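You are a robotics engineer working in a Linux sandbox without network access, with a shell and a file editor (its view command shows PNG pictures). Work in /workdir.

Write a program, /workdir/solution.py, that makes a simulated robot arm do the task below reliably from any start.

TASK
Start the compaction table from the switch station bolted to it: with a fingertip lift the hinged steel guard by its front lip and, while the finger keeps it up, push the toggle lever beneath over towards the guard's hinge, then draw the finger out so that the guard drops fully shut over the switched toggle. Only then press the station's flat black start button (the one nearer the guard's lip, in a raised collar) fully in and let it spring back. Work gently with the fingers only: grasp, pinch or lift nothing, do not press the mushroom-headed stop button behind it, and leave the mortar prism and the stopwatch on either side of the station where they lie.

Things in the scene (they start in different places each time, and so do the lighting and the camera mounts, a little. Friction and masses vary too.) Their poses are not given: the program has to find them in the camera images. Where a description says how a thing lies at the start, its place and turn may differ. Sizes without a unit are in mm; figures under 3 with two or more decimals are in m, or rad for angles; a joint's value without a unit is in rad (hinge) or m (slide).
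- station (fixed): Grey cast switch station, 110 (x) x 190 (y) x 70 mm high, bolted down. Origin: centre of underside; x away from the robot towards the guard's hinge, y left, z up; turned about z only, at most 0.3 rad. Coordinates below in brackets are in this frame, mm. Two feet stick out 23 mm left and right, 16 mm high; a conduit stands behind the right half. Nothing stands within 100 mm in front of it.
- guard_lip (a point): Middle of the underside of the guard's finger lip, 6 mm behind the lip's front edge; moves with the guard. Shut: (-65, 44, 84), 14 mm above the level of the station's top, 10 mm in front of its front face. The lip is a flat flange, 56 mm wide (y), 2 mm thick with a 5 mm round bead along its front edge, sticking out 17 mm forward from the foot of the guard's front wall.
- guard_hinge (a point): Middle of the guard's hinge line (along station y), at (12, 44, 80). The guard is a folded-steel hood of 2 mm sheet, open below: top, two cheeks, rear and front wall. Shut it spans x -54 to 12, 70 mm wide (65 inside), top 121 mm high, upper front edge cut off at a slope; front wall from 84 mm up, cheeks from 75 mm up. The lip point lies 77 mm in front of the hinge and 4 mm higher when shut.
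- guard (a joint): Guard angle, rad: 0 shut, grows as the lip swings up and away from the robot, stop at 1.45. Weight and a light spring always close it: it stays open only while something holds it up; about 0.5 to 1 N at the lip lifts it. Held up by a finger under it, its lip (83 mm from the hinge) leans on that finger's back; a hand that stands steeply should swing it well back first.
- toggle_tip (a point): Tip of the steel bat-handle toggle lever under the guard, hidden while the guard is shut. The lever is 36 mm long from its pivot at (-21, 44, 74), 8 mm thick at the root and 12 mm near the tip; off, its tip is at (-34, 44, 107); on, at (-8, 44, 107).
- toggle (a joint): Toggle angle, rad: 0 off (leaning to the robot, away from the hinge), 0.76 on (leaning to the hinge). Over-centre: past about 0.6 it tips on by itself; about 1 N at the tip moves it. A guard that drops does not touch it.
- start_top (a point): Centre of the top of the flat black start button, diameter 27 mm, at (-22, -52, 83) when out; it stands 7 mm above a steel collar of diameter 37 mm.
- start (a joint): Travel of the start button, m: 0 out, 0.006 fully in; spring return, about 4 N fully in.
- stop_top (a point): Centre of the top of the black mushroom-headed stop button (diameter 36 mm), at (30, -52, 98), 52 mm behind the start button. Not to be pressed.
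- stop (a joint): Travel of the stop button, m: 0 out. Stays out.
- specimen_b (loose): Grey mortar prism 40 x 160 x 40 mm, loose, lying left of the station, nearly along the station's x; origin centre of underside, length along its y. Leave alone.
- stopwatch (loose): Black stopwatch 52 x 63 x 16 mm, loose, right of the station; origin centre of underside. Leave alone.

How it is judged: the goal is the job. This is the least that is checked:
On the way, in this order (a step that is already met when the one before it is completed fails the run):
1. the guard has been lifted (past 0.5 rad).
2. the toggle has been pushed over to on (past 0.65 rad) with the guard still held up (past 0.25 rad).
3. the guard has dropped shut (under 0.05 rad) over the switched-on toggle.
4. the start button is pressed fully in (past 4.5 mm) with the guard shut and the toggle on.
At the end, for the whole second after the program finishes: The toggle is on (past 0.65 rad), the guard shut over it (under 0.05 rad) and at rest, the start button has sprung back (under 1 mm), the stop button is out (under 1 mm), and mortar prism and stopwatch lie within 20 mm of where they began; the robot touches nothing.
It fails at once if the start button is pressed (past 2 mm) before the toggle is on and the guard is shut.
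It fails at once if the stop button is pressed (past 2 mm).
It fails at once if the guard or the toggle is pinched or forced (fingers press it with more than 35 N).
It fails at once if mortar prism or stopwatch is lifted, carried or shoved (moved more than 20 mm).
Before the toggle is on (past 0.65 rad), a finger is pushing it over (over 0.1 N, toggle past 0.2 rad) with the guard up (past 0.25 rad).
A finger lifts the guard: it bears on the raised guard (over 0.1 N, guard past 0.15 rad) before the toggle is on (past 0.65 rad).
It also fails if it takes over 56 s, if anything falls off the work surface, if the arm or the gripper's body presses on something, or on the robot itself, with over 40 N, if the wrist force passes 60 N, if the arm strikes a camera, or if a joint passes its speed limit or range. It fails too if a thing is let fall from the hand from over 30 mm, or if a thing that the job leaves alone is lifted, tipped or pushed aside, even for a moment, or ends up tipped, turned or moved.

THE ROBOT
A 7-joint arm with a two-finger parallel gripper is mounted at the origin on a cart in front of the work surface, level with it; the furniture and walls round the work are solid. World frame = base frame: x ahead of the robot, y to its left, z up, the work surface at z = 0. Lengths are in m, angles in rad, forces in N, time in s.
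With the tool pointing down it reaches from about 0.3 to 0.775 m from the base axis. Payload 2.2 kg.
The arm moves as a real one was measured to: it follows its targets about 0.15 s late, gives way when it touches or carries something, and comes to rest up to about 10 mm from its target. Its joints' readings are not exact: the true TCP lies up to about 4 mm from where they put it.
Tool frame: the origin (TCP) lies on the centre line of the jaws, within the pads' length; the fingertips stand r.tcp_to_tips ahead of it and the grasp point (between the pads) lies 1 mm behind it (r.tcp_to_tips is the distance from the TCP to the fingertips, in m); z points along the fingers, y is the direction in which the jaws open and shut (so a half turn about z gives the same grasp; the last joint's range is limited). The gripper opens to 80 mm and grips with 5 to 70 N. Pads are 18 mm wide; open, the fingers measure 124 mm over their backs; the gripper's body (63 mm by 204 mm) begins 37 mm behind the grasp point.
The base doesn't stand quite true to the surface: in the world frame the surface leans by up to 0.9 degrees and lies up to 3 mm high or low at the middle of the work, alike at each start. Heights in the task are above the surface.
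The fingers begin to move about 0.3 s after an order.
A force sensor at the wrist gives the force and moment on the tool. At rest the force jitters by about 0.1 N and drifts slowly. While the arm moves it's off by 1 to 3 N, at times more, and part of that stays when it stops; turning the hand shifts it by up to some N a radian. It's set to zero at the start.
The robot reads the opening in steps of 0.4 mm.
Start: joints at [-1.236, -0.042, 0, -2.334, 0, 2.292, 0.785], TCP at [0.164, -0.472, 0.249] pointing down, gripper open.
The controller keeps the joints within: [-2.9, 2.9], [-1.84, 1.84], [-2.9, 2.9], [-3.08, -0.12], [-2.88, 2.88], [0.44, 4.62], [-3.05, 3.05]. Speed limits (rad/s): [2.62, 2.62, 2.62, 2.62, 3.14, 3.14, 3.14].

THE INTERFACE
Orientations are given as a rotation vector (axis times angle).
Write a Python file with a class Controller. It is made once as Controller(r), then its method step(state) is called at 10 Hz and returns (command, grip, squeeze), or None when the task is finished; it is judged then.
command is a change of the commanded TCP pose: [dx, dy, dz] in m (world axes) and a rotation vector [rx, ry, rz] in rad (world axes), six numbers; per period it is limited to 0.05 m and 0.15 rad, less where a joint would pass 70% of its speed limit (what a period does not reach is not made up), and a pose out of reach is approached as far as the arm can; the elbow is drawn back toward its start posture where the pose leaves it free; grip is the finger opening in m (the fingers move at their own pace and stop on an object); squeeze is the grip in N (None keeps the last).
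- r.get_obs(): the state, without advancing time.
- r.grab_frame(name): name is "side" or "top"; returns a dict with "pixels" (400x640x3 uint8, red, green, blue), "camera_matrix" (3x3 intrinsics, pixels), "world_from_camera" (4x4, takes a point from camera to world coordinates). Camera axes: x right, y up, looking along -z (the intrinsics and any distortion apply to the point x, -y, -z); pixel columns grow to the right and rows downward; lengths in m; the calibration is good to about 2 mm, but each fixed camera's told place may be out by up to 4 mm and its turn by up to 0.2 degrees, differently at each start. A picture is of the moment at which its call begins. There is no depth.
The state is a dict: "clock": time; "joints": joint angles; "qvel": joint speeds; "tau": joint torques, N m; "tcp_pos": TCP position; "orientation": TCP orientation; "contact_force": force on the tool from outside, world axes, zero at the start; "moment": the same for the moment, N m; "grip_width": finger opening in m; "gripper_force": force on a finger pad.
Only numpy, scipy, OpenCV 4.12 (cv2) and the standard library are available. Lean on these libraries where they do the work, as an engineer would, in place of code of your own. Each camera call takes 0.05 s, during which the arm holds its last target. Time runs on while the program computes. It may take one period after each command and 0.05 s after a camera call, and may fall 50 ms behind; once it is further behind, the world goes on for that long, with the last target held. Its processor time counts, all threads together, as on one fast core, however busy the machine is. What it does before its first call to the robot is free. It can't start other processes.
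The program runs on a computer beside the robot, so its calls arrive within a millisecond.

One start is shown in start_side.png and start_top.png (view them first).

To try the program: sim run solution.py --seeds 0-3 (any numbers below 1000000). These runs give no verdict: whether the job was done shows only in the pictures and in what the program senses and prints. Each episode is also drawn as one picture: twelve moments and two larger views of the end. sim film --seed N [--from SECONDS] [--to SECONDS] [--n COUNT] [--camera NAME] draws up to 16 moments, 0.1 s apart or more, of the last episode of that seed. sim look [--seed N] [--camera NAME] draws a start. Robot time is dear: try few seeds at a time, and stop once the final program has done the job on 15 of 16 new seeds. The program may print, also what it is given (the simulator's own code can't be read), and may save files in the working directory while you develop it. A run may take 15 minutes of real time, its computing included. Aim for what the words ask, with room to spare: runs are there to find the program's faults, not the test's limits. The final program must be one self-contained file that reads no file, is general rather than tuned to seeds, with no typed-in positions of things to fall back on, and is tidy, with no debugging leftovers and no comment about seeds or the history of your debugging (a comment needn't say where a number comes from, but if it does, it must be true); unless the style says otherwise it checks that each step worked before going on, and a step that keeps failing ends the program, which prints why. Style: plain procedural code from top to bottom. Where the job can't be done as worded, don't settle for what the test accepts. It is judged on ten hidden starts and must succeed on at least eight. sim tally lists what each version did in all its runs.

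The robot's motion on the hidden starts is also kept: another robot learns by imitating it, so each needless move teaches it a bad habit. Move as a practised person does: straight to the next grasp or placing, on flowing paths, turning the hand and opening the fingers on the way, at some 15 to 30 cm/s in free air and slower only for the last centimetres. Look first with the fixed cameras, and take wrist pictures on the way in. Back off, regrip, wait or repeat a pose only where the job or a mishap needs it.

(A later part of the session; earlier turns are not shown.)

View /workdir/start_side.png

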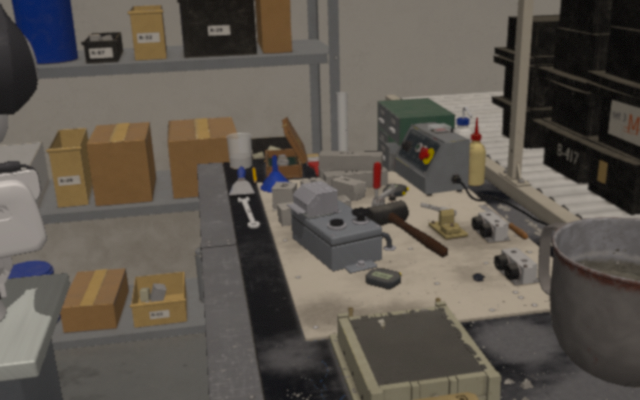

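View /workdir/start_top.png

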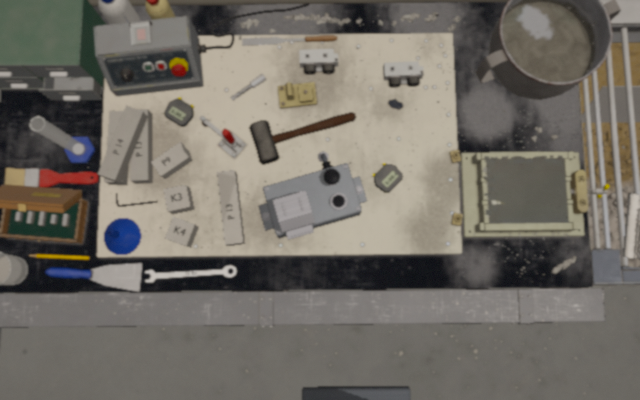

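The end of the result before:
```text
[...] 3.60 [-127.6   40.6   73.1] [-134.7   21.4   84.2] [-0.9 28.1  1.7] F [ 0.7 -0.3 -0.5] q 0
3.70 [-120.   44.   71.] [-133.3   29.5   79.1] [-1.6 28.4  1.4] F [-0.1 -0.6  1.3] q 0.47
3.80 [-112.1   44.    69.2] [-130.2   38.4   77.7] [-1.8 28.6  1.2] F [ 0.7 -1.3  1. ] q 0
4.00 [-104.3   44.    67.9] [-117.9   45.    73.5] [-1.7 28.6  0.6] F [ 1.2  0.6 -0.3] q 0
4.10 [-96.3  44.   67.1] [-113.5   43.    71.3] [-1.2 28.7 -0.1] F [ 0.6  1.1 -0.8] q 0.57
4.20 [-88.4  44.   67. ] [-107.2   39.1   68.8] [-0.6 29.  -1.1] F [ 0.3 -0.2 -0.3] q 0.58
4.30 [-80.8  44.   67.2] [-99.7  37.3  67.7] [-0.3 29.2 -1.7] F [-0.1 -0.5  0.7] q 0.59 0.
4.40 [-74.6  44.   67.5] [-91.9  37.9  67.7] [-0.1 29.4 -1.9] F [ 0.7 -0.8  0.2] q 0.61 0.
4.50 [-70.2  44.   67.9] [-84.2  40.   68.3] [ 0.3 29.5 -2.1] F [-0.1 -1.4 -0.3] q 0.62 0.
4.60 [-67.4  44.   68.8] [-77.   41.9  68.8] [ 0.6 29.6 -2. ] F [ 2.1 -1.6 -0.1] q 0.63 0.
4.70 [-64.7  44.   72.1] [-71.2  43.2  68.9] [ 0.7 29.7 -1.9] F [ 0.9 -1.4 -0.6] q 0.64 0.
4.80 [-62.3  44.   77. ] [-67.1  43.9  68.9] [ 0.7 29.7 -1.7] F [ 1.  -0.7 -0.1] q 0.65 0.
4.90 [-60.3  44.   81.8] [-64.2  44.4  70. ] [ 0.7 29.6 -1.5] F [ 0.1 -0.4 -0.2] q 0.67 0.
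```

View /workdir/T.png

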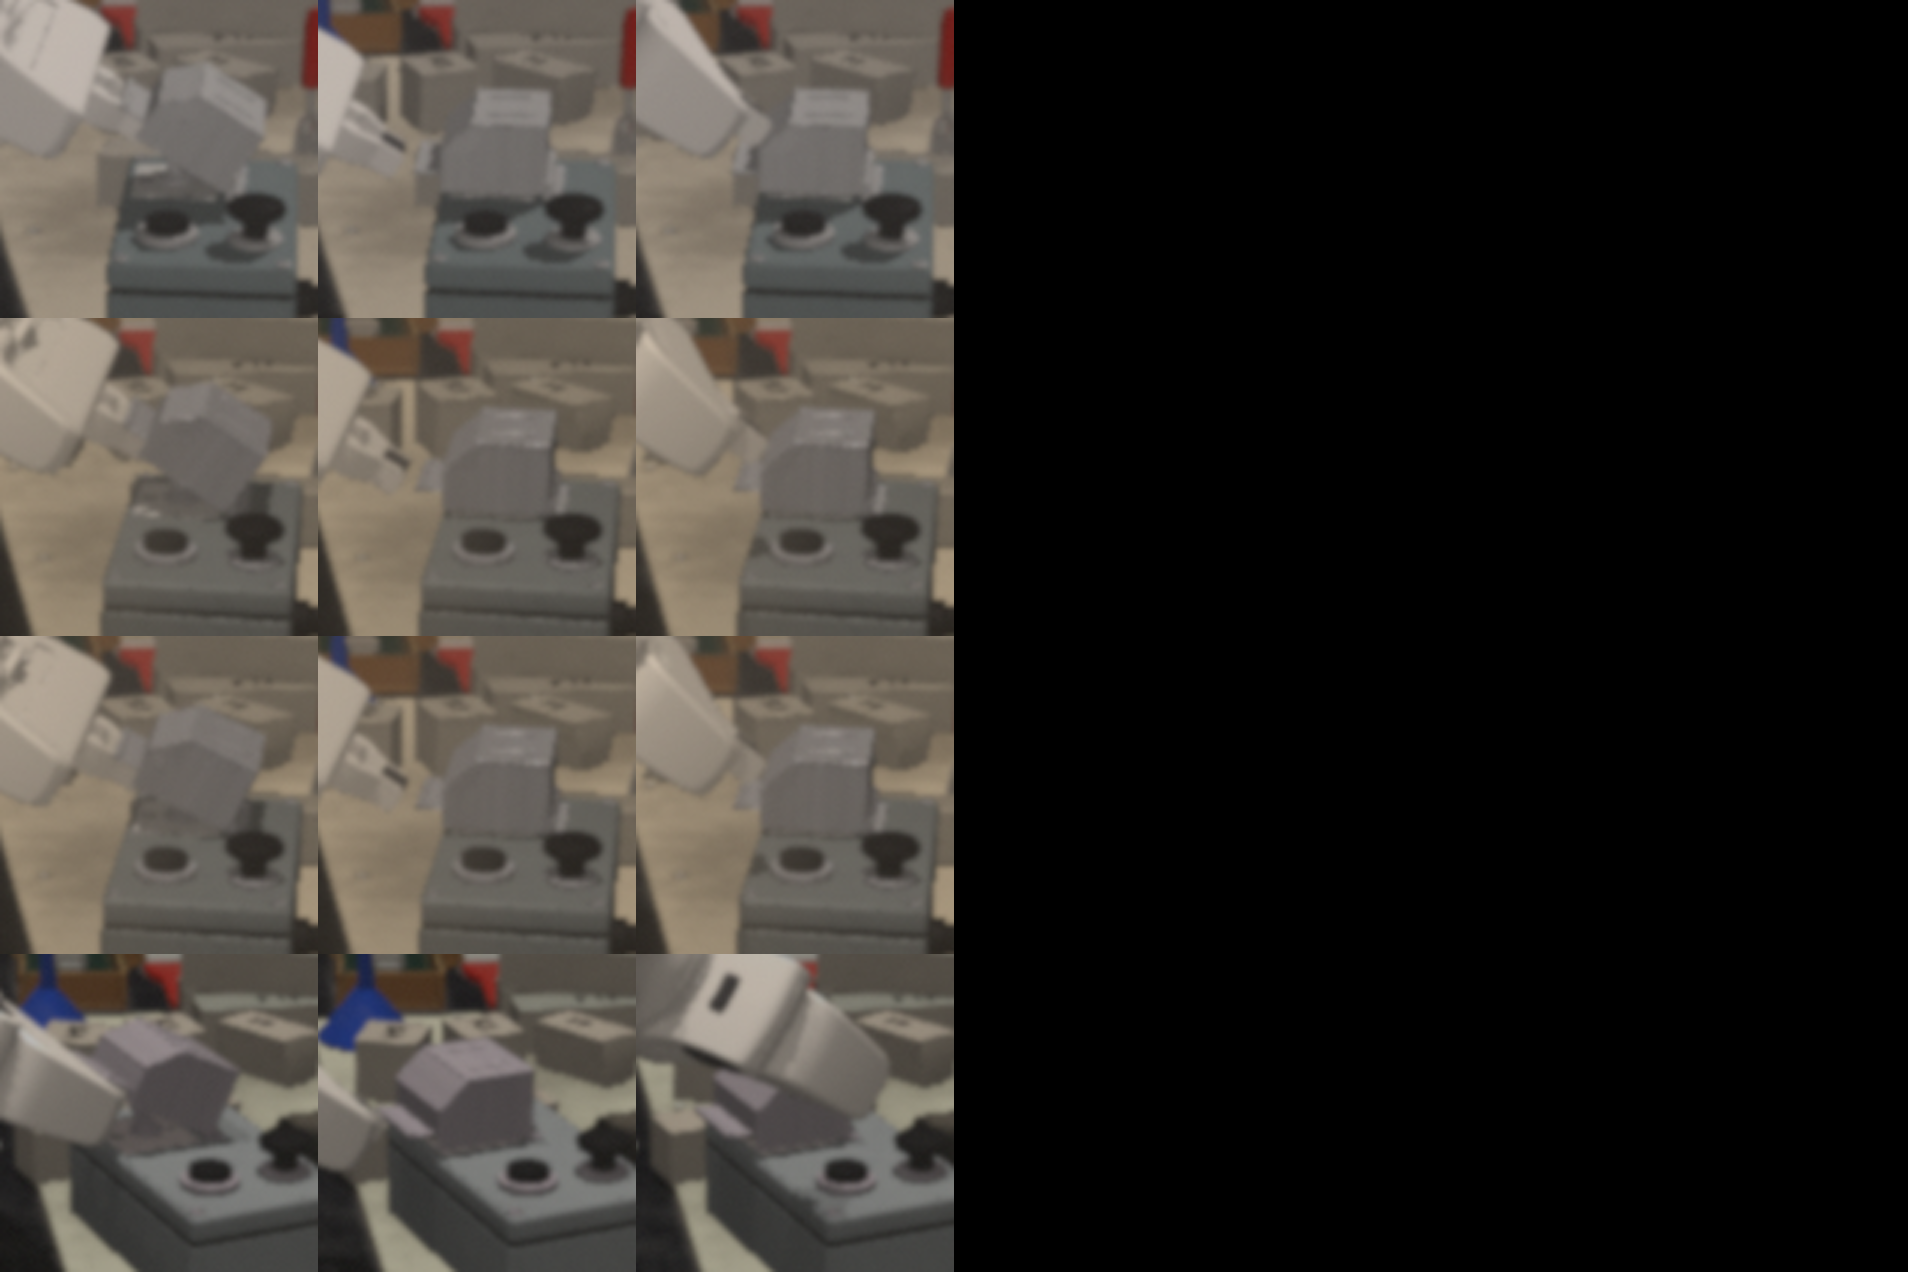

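```bash
cd /workdir; cat > mom2.py <<'E'
import pickle,glob,sys,numpy as np
from scipy.spatial.transform import Rotation as R
np.set_printoptions(linewidth=220,precision=1,suppress=True,sign=' ')
for f in sorted(glob.glob('data/r*.pkl'))[int(sys.argv[1]):]:
  log,fr,arm=pickle.load(open(f,'rb'))
  F=np.array([R.from_rotvec(s['orientation']).inv().apply(s['contact_force']) for s,*_ in log])
  M=np.array([R.from_rotvec(s['orientation']).inv().apply(s['moment'])*1e3 for s,*_ in log])
  pl=np.array([l[1] for l in log])
  for name,sel in(('tog',(pl[:,1]>35)&(pl[:,0]>-36)),('btn',(pl[:,1]<-40)&(pl[:,0]>-30))):
    idx=np.nonzero(sel)[0];k=idx[F[idx,2]<F[idx,2].min()*.5];b=slice(k[0]-4,k[0]) if name=='tog' else slice(idx[0],idx[0]+4)
    for j in k[-3:]:
      d=F[j]-F[b].mean(0);m=M[j]-M[b].mean(0);print(name,d,m,end=' | ')
    print()
E
python3 mom2.py 6
```

```text
tog [-0.2  2.1 -9.5] [-380.4  137.4   -9.8] | tog [-2.   3.6 -7.5] [-685.5 -404.9   -2.1] | 
btn [  3.5  -1.8 -14.2] [ 504.6  561.4   14.6] | btn [  2.8  -2.  -15. ] [ 549.3  392.9   24.1] | btn [  1.   -1.7 -11.5] [ 502.   115.4    8.8] | 
tog [  0.7   0.8 -10.5] [-170.3  190.1   -2.3] | tog [-0.5  2.5 -8. ] [-481.3 -180.1  -19.2] | 
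btn [  0.9  -3.  -10.6] [ 517.9  215.4   19.6] | btn [  1.8  -3.  -12.6] [ 576.4  392.9   29.1] | btn [  2.7  -1.5 -12.8] [ 247.1  608.9   12.9] | 
tog [ 1.1 -0.1 -9.3] [  55.9  277.1    6. ] | tog [  0.9   0.3 -10. ] [  32.7  216.3    5.1] | 
btn [ 6.8 -0.9 -3.9] [  138.7  1481.8    19.6] | btn [ 5.7  1.1 -4.9] [-231.7 1355.8    6.6] | btn [-0.6  0.7 -3.2] [-371.5   29.4   -9.5] | 
tog [ -1.    1.6 -10. ] [-343.1 -278.    28.2] | 
btn [  0.7  -2.2 -10.1] [346.3 -33.7   8.5] | btn [  1.3  -2.7 -12.3] [ 423.3   56.1   23.2] | btn [  1.7  -0.4 -12.5] [  12.4  296.1    0.2] | 
tog [-2.2  2.1 -3.6] [-358.5 -409.3   19. ] | tog [-3.   3.2 -5.6] [-457.7 -610.8   33.1] | tog [-2.8  3.8 -4.7] [-716.2 -698.5   15. ] | 
btn [ 0.3 -2.2 -8.4] [ 340.4   15.9   18.3] | btn [  0.4  -2.6 -12. ] [ 409.4   42.5   18.8] | btn [  0.9  -2.4 -12.6] [ 421.5   26.1   14.7] | 
tog [ 0.9 -0.5 -2. ] [  94.4  264.2    4.6] | tog [-1.5  1.3 -4.5] [-461.  -283.    18.7] | tog [-1.2  1.7 -3.9] [-477.8 -224.2   15. ] | 
btn [ 0.9 -1.5 -8.3] [ 343.6  122.    14.3] | btn [  1.   -2.2 -11.7] [ 445.9  141.2   18.1] | btn [  0.7  -2.4 -11.3] [ 452.5  131.6   16.1] |
```

```bash
cd /workdir; python3 - <<'E'
s=open('solution.py').read()
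def rep(a,b):
    global s
    assert a in s,a
    s=s.replace(a,b)
rep("(-24, 44, 106, *LIFT, 13), (-2, 44, 106, *LIFT, 13)]","(-24, 44, 107, *LIFT, 13), (-15, 44, 109, *LIFT, 13), (-2, 44, 109, *LIFT, 13)]")
rep("guard_angle(r, seen) < 0.5:","guard_angle(r, seen) < GUARD_RAISED:")
rep("guard_angle(r, seen) < 0.05:","guard_angle(r, seen) < GUARD_SHUT:")
rep("TOGGLE_FORCE, JAM_FORCE, BUTTON_FORCE = 4.0, 10.0, 7.5\n","GUARD_RAISED = 0.4        # least seen guard angle as the finger reaches the toggle, rad\nGUARD_SHUT = 0.07         # greatest seen angle of a shut guard, rad\nTOGGLE_FORCE, JAM_FORCE, BUTTON_FORCE = 4.0, 10.0, 7.5  # N\n")
open('solution.py','w').write(s)
E
python3 - <<'E'
from solution import *
import glob,pickle
for f in sorted(glob.glob('data/f*.pkl')):
    d=pickle.load(open(f,'rb'));r=SimpleNamespace(grab_frame=lambda n:d[n]);s=find_station(r)
    print([round(float(edge_score(grab(r,n),s[n],STATION_EDGES[n])),2) for n in s],((s['side']-s['top'])[:3]*1e3).round(1),guard_angle(r,s),button_travel(r,s))
E
cat solution.py tail.py > dev.py; sim run dev.py --seeds 20-22; python3 show.py -1 5.4| cut -c1-90|head -24;python3 hf.py -6 | head -6
cat dev.py - > fault.py <<'E'
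_sh2=station_from_hand;_n=[0,0];_p2=push
def station_from_hand(r,seen):
    a=_sh2(r,seen);_n[0]+=1
    if _n[0]==1: a[:3]=to_world(a,[-.045,0,0])
    return a
def push(r,*a):
    o=yield from _p2(r,*a);_n[1]+=1
    return (o[0] and _n[1] in(2,4)),o[1]
E
sim run fault.py --seeds 23
```

```text
[0.87, 0.95] [-3.2  0.   7.5] 0.02 0.001
[0.91, 0.91] [5.8 0.  3.9] 0.0 0.0
[0.88, 0.96] [-5.1  0.  11.6] 0.0 0.001
[0.85, 0.91] [-0.7  0.   5.9] 0.0 0.0
[0.91, 0.96] [-3.   0.  10.3] 0.0 0.0
[0.72, 0.86] [1.7 0.  6.5] 0.0 0.0
[0.78, 0.93] [-0.3  0.  10.4] 0.0 0.0
[0.8, 0.92] [-6.3  0.   8.5] 0.0 0.0
[0.86, 0.88] [-11.5   0.    7.9] 0.0 0.0
[0.89, 0.88] [2.1 0.  4.9] 0.0 0.0
[0.88, 0.87] [-3.1  0.  10.6] 0.0 0.0
[0.89, 0.8] [ 3.8  0.  12.4] 0.0 0.0
seed 20: ran (10.4 s)
  peaks (forces smoothed over 0.04 s; joint_speed as a share of its limit): {'wrist_N': 7.31, 'joint_speed': 0.57}
  printed:
    station [0.6666, 0.0937, 0.0038, 0.0, 0.0, 0.0817] [1.6 3.7 3.8] 4; guard 0.52; push True [-16.2  44.4 108. ] guard ; guard 0.14; guard 0.14; guard 0.14; Stopped: the guard did not drop shut
seed 21: ran (13.15 s)
  peaks (forces smoothed over 0.04 s; joint_speed as a share of its limit): {'wrist_N': 12.03, 'joint_speed': 0.65}
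  printed:
    station [0.679, 0.0946, 0.0069, 0.0, 0.0, -0.2549] [-1.8 -4.7  6.9] 4; guard 0.54; push True [-16.8  43.2 107.4] guard ; guard 0.0; push True [-17.9 -48.7  86.4] guard ; button 0.001; Done: toggle on, guard shut, start pressed and released.
seed 22: ran (13.35 s)
  peaks (forces smoothed over 0.04 s; joint_speed as a share of its limit): {'wrist_N': 10.84, 'joint_speed': 0.49}
  printed:
    station [0.662, 0.0595, 0.0079, 0.0, 0.0, 0.018] [0.6 0.5 7.9] 4; guard 0.54; push True [-13.5  44.3 108. ] guard ; guard 0.0; push True [-14.5 -49.9  84.8] guard ; button 0.0; Done: toggle on, guard shut, start pressed and released.
seed 20 drawn, picture: /workdir/pics/film_29_20.png
seed 21 drawn, picture: /workdir/pics/film_29_21.png
seed 22 drawn, picture: /workdir/pics/film_29_22.png
3 run
[0.662, 0.0595, 0.0079, 0.0, 0.0, 0.018]
5.40 [-44.   44.  105.4] [-45.6  44.9  99.5] [-0.1 28.4 -0.3] F [ 1.1 -0.4  0.3] q 0.30 0.
5.50 [-40.   44.  105.8] [-43.2  44.9 105. ] [-0.1 28.8 -0.2] F [ 1.   0.2  0.5] q 0.31 0.
5.60 [-36.  44. 106.] [-41.7  44.8 107.9] [-0.1 29.2 -0.1] F [ 0.7 -0.   0.6] q 0.31 0.72 
5.70 [-32.7  44.  106.1] [-40.8  44.7 108.4] [-0.  29.6 -0.1] F [ 0.4  0.2  0.6] q 0.31 0.
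5.85 [-29.8  44.  106.3] [-40.4  43.7 107. ] [ 0.1 30.1 -0.1] F [ 0.5 -0.3  0. ] q 0.32 0.
5.95 [-27.4  44.  106.6] [-39.7  43.3 106.4] [ 0.1 30.3 -0.1] F [ 0.3 -0.1  0.1] q 0.32 0.
6.05 [-25.5  44.  106.8] [-37.3  43.2 106.8] [ 0.1 30.4 -0. ] F [-0.8  0.3  0.6] q 0.32 0.
6.15 [-24.  44. 107.] [-34.1  43.2 108.1] [  0.   30.4   0. ] F [-1.2 -0.2  1.1] q 0.32 0.
6.25 [-22.7  44.  107.2] [-30.7  43.2 109.3] [-0.1 30.4  0.1] F [-0.1  0.1  0.8] q 0.32 0.
6.35 [-21.4  44.  107.6] [-27.7  43.3 110.1] [-0.1 30.5  0.1] F [-0.4 -0.8  0.8] q 0.33 0.
6.45 [-20.2  44.  107.9] [-25.4  43.3 110.5] [-0.2 30.7  0.2] F [-0.5 -0.5  0.8] q 0.33 0.
6.55 [-18.9  44.  108.3] [-23.8  43.5 110.8] [-0.2 30.8  0.2] F [-0.5 -0.3  0.2] q 0.33 0.
6.65 [-17.6  44.  108.7] [-22.3  43.7 110.9] [-0.2 30.8  0.3] F [ 0.  -0.9  0.6] q 0.33 0.
6.75 [-16.3  44.  108.9] [-20.7  43.9 110.7] [-0.2 30.7  0.3] F [-0.3 -0.5  0.6] q 0.33 0.
6.85 [-15.1  44.  109. ] [-19.1  44.1 110.2] [-0.2 30.6  0.2] F [ 0.3 -0.9 -0. ] q 0.34 0.
6.95 [-13.8  44.  109. ] [-17.5  44.3 109.4] [-0.2 30.6  0.2] F [ 0.8 -0.1  0.2] q 0.34 0.
7.05 [-12.5  44.  109. ] [-15.9  44.3 108.7] [-0.1 30.5  0.2] F [ 0.1 -0.3 -0.2] q 0.34 0.
7.15 [-11.2  44.  109. ] [-14.2  44.3 108.3] [-0.1 30.3  0.1] F [ 0.1 -0.2  0.8] q 0.34 0.
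7.25 [-17.3  44.2 107.9] [-13.5  44.3 108. ] [-0.1 30.3  0.1] F [-5.1 -0.8  3. ] q 0.34 0.
7.35 [-22.1  44.1 107.6] [-13.5  44.3 108.1] [-0.1 30.3  0.1] F [-4.8 -1.2  1.9] q 0.34 0.
7.45 [-27.8  44.1 106.9] [-15.2  44.5 106.6] [-0.  30.5  0. ] F [ 1.1 -0.8  0.2] q 0.35 0.
7.55 [-34.4  44.  105.7] [-20.7  45.2 102.2] [  0.1  31.1   0. ] F [-0.2  0.1  0. ] q 0.35
7.65 [-41.7  44.  104.1] [-26.5  45.9  99.8] [ 0.2 31.1 -0. ] F [ 0.8  0.5 -1. ] q 0.35 0.
seed 23: ran (24.35 s)
  peaks (forces smoothed over 0.04 s; joint_speed as a share of its limit): {'wrist_N': 14.4, 'joint_speed': 0.65}
  printed:
    station [0.6555, 0.073, 0.0088, 0.0, 0.0, -0.3003] [-0.1  1.5  8.8] 4; guard 0.02; station [0.6564, 0.073, 0.0077, 0.0, 0.0, -0.3003] [0.9 1.5 7.7] 7; guard 0.5; push True [-16.9  42.8 107. ] guard ; station [0.6558, 0.0733, 0.0085, 0.0, 0.0, -0.3003] [0.3 1.8 8.5] 10; guard 0.5; push True [-13.8  44.1 110.5] guard ; guard 0.02; push True [-18.5 -49.2  84.6] guard ; push True [-21.6 -52.1  84.4] guard ; button 0.001; Done: toggle on, guard shut, start pressed and released.
seed 23 drawn, picture: /workdir/pics/film_30_23.png
1 run
Traceback (most recent call last):
  File "/workdir/hf.py", line 13, in <module>
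    cc=project(F,o['tcp_pos']).astype(int)-([64,40] if n=='top' else [90,60])
       ~~~~~~~^^^^^^^^^^^^^^^^
  File "/workdir/solution.py", line 121, in project
    return pixels[:, :2] / pixels[:, 2:]
           ~~~~~~^^^^^^^
IndexError: too many indices for array: array is 1-dimensional, but 2 were indexed
```

```bash
cd /workdir; cat > g.py <<'E'
from solution import *
import glob,pickle
np.set_printoptions(linewidth=220,precision=2,suppress=True)
for f in sorted(glob.glob('data/r*.pkl'))[-4:]:
    log,fr,arm=pickle.load(open(f,'rb'))
    if abs(log[-1][2][2]-.0038)>2e-4: continue
    print(f,arm['seen']);L=[]
    for k,ed in((1,STATION_EDGES['side']),(3,HAND_EDGES['side']),(4,GUARD_EDGES),(5,GUARD_EDGES)):
        n,o,F=fr[k];F=grab(SimpleNamespace(grab_frame=lambda n:F),n);p=arm['seen'][n]
        if k==3:
            q=np.r_[o['tcp_pos'],o['orientation']];p=search_and_fit(F,q,ed,[0,2],.012);print(p-q,edge_score(F,p,ed))
        P=project(F,to_world(p,ed[:,:3]));cc=P.mean(0).astype(int)-50
        im=cv2.resize(F['pixels'][cc[1]:cc[1]+100,cc[0]:cc[0]+100,::-1],None,fx=8,fy=8,interpolation=cv2.INTER_CUBIC)
        for u in P: cv2.circle(im,tuple(((u-cc+.5)*8).astype(int)),2,(0,0,255),-1)
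        L.append(im)
    cv2.imwrite('T.png',np.vstack([np.hstack(L[:2]),np.hstack(L[2:])]))
E
python3 g.py
```

View /workdir/T.png

```text
data/r1799213644197419515.pkl {'top': array([ 0.66,  0.09, -0.  ,  0.  ,  0.  ,  0.08]), 'side': array([0.66, 0.09, 0.01, 0.  , 0.  , 0.08])}
[-0.  0.  0.  0.  0.  0.] 0.7540736
```

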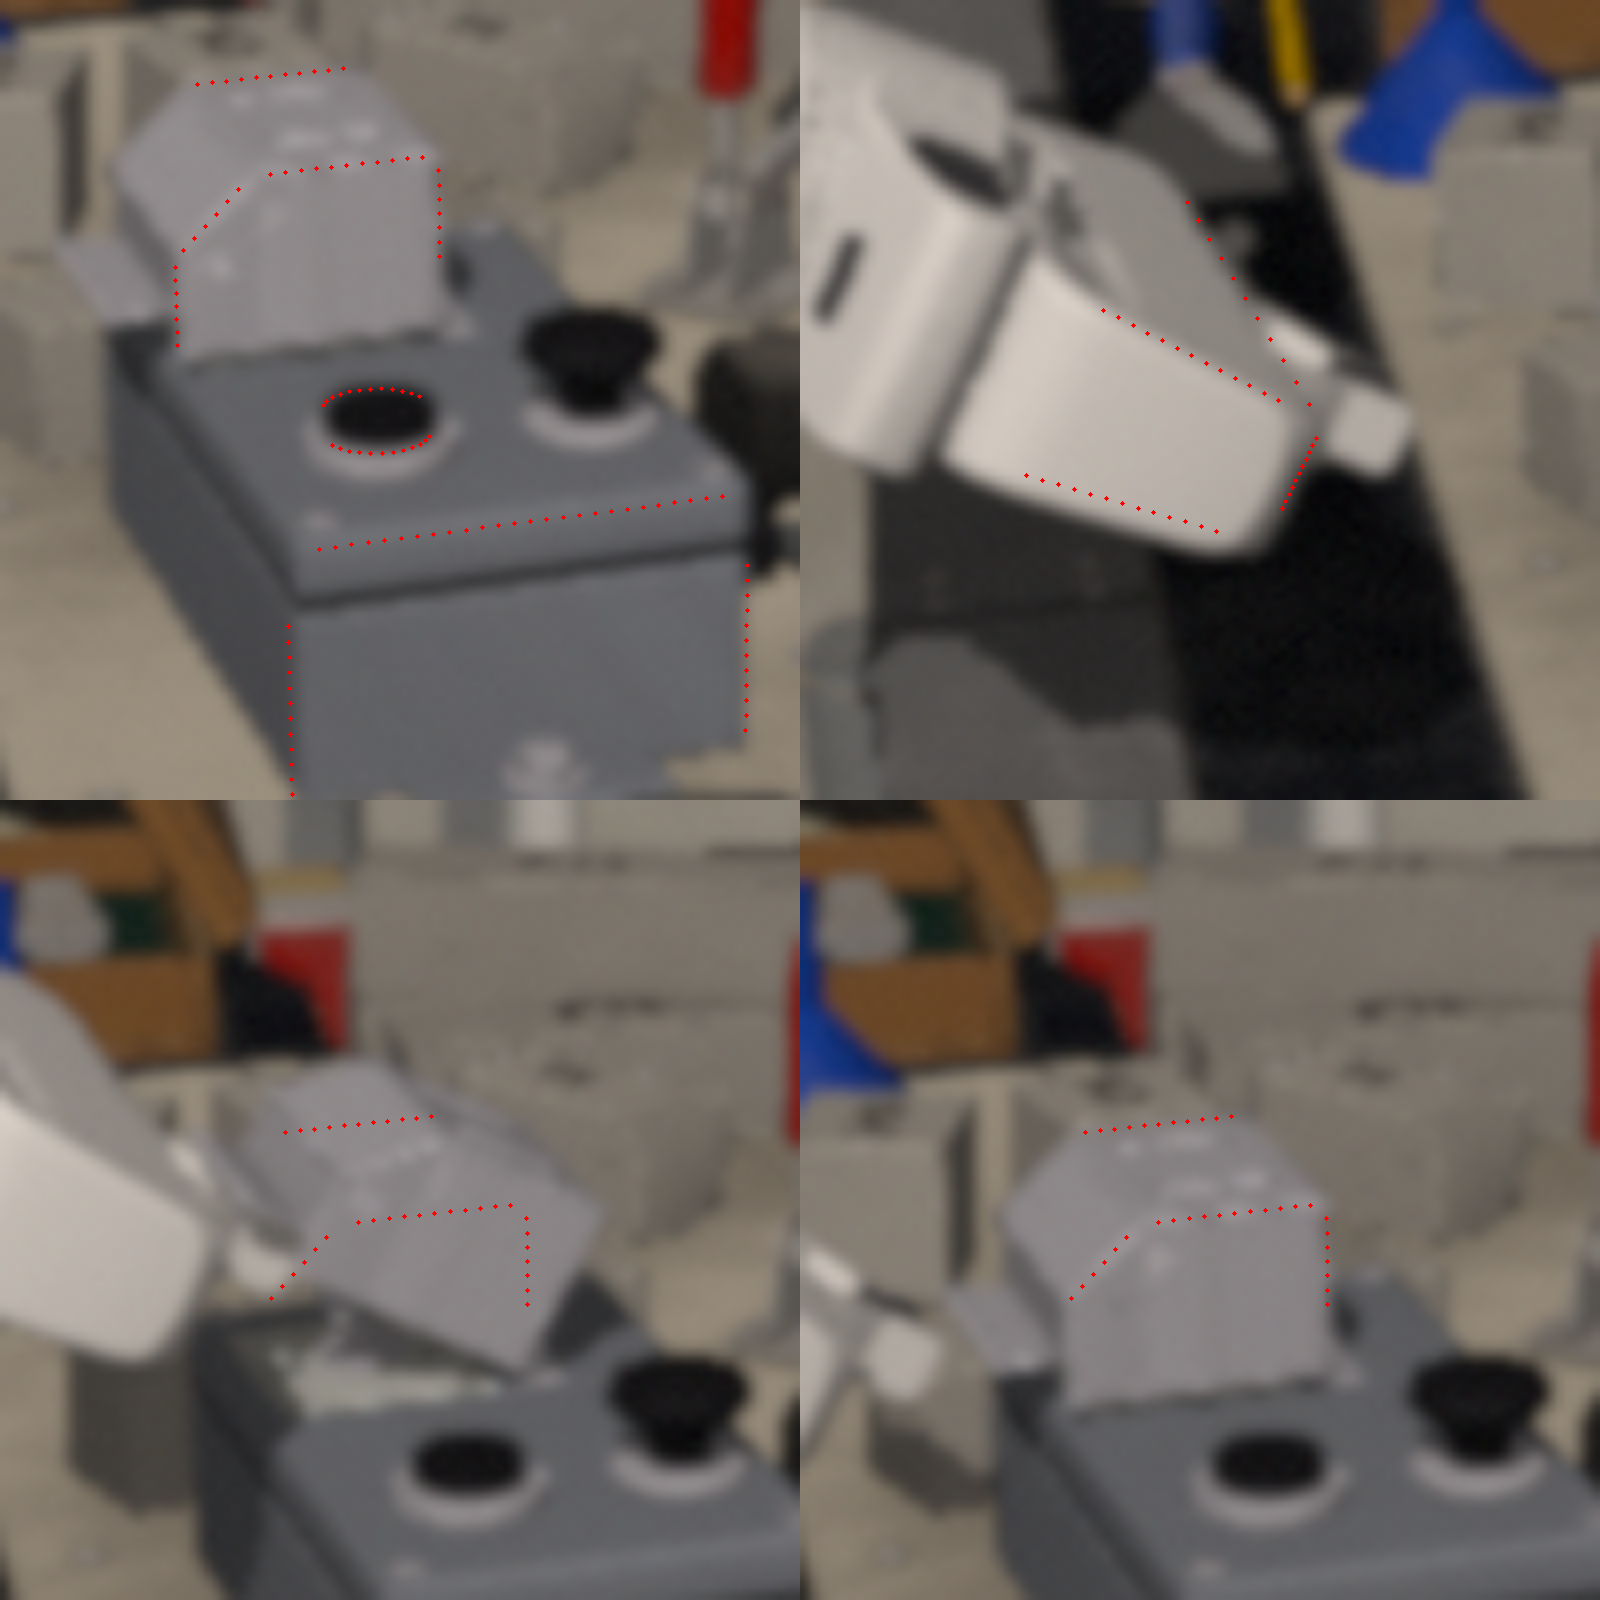

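```bash
cd /workdir; cat > t.py <<'E'
from solution import *
import solution as S,glob,pickle
np.set_printoptions(linewidth=220,precision=2,suppress=True)
def box(x,y,z): return np.array([(a,b,c) for a in x for b in y for c in z])*MM
GUARD_BOX=np.vstack([box((-54,12),(9,79),(78,102)),box((-35,12),(9,79),(121,)),box((-71,),(16,72),(85,))]);BUTTON_BOX=arc((-22,-52,83),14)[:,:3]
def likeness(first,frame,pose,pts):
    m=np.zeros(first['image'].shape[:2],np.uint8)
    cv2.fillConvexPoly(m,cv2.convexHull(project(first,to_world(pose,pts)).round().astype(np.int32)),1)
    m=cv2.dilate(m,np.ones((3,3)))>0
    a,b=(np.hstack([cv2.Sobel(f['image'],-1,*d,ksize=5)[m] for d in((1,0),(0,1))]) for f in(first,frame))
    na,nb=np.linalg.norm(a,axis=1),np.linalg.norm(b,axis=1)
    return np.average((a*b).sum(1)/(na*nb+1e-6),weights=na**2)
fe=[line((-8, 96, -37), (10, 96, -37), 2), line((14, -70, -38), (14, 85, -38), 16)]
V={'old':HAND_EDGES['side'],
'a':np.vstack(fe+[line((16,100,-50),(21,100,-95),8),line((-19,100,-50),(-22,100,-95),3)]),
'b':np.vstack(fe+[line((16,100,-50),(21,100,-95),8),line((-18.5,100,-50),(-21.5,100,-95),3),line((17,-98,-48),(20,-98,-80))]),
'c':np.vstack(fe+[line((-18.5,100,-50),(-21.5,100,-95),3),line((17,-98,-48),(20,-98,-80))])}
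res=[];Z=[]
for f in sorted(glob.glob('data/r*.pkl')):
    log,fr,arm=pickle.load(open(f,'rb'));seen=arm['seen']
    for n,o,F in fr:F['image']=F['pixels'].astype(np.float32)
    out=[]
    for k,v in V.items():
        o,F=fr[3][1:];q=np.r_[o['tcp_pos'],o['orientation']];p=search_and_fit(F,q,v,[0,2],.012)
        o,G=fr[2][1:];q2=np.r_[o['tcp_pos'],o['orientation']];p2=search_and_fit(G,q2,HAND_EDGES['top'],[0,1],.012)
        a=seen['side']-p+q;b=seen['top']-p2+q2
        out+=[(a-b)[0]*1e3,(a[2]-.36*(a-b)[1]*-1)*1e3,edge_score(F,p,v)]
    Z.append(out)
    sd=[F for n,o,F in fr[4:] if n=='side']
    print(np.array(out),round(edge_score(fr[1][2],seen['side'],STATION_EDGES['side']),2),np.array([likeness(fr[1][2],F,seen['side'],GUARD_BOX) for F in sd]),np.array([likeness(fr[1][2],F,seen['side'],BUTTON_BOX) for F in sd]))
print(np.mean(Z,0),np.std(Z,0))
F=fr[1][2]
for d in(1,2,3):
    G={'image':np.roll(F['image'],d,0)};print(d,likeness(F,G,seen['side'],GUARD_BOX),likeness(F,G,seen['side'],BUTTON_BOX))
E
python3 t.py
```

```text
[0.69 7.58 0.77 0.71 7.23 0.75 1.01 7.84 0.78 1.57 7.97 0.76] 0.95 [1.] [1.]
[-1.41  7.89  0.81 -1.68  7.26  0.74 -1.32  7.69  0.77 -1.5   7.57  0.74] 0.91 [1.] [1.]
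[2.11 8.05 0.99 1.85 7.1  0.98 1.95 7.74 0.99 1.96 7.72 0.99] 0.91 [1.] [1.]
[ 0.36  8.99  0.96 -0.16  8.06  0.98  0.19  8.44  0.99  0.36  8.78  0.98] 0.96 [1.] [1.]
[2.19 7.86 0.85 2.14 7.16 0.86 2.17 7.3  0.79 1.67 6.96 0.8 ] 0.86 [1.] [1.]
[0.8  7.55 0.79 1.13 8.5  0.77 0.82 7.94 0.75 1.1  8.24 0.76] 0.96 [1.] [1.]
[0.24 8.01 0.74 0.02 7.63 0.7  1.04 7.79 0.79 1.06 8.23 0.73] 0.95 [ 0.11 -0.23  0.08  0.89  0.87  0.98] [1.   0.99 1.   0.99 0.41 1.  ]
[1.2  7.67 0.8  1.38 8.27 0.82 1.26 8.45 0.84 1.53 8.88 0.84] 0.96 [0.32 1.   0.68] [1. 1. 1.]
[2.38 8.13 0.82 2.04 7.39 0.81 2.34 7.79 0.78 2.24 7.75 0.76] 0.86 [0.22 0.99 0.61] [1. 1. 1.]
[0.59 7.52 0.99 0.1  6.48 0.97 0.58 6.84 0.97 0.34 6.81 0.97] 0.87 [0.18 1.   0.92] [1. 1. 1.]
[ 0.46  7.66  0.95 -0.01  6.37  0.96  0.17  7.03  0.95  0.14  6.9   0.96] 0.87 [0.14 1.   0.91] [1. 1. 1.]
[1.54 8.27 0.91 0.87 7.12 0.99 1.3  7.75 0.98 1.32 7.99 0.99] 0.8 [0.07 1.   0.95] [0.99 1.   1.  ]
[-1.74  3.96  0.75 -1.37  6.79  0.9  -0.98  7.6   0.85 -0.82  7.73  0.93] 0.68 [0.24 0.99 0.99 0.99] [1. 1. 1. 1.]
[0.68 6.83 0.93 0.14 6.22 0.89 0.76 7.06 0.85 0.93 7.24 0.81] 0.96 [0.12 1.   0.97] [1. 1. 1.]
[-0.16  8.04  0.87 -0.06  7.02  0.84 -0.01  7.61  0.87 -0.12  7.46  0.86] 0.92 [-0.02  1.    0.66] [1. 1. 1.]
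[2.15 8.97 0.83 0.79 7.2  0.95 1.74 7.87 0.94 1.57 7.93 0.98] 0.91 [ 1.    1.    0.1   1.   -0.    1.    0.97] [1.   1.   0.95 1.   0.96 1.   0.99]
[0.75 7.69 0.86 0.49 7.24 0.87 0.81 7.67 0.87 0.83 7.76 0.87] [1.16 1.09 0.08 1.06 0.62 0.09 1.01 0.43 0.08 1.   0.59 0.1 ]
1 0.962892 0.9404336
2 0.7610084 0.80784845
3 0.47450078 0.62007993
```

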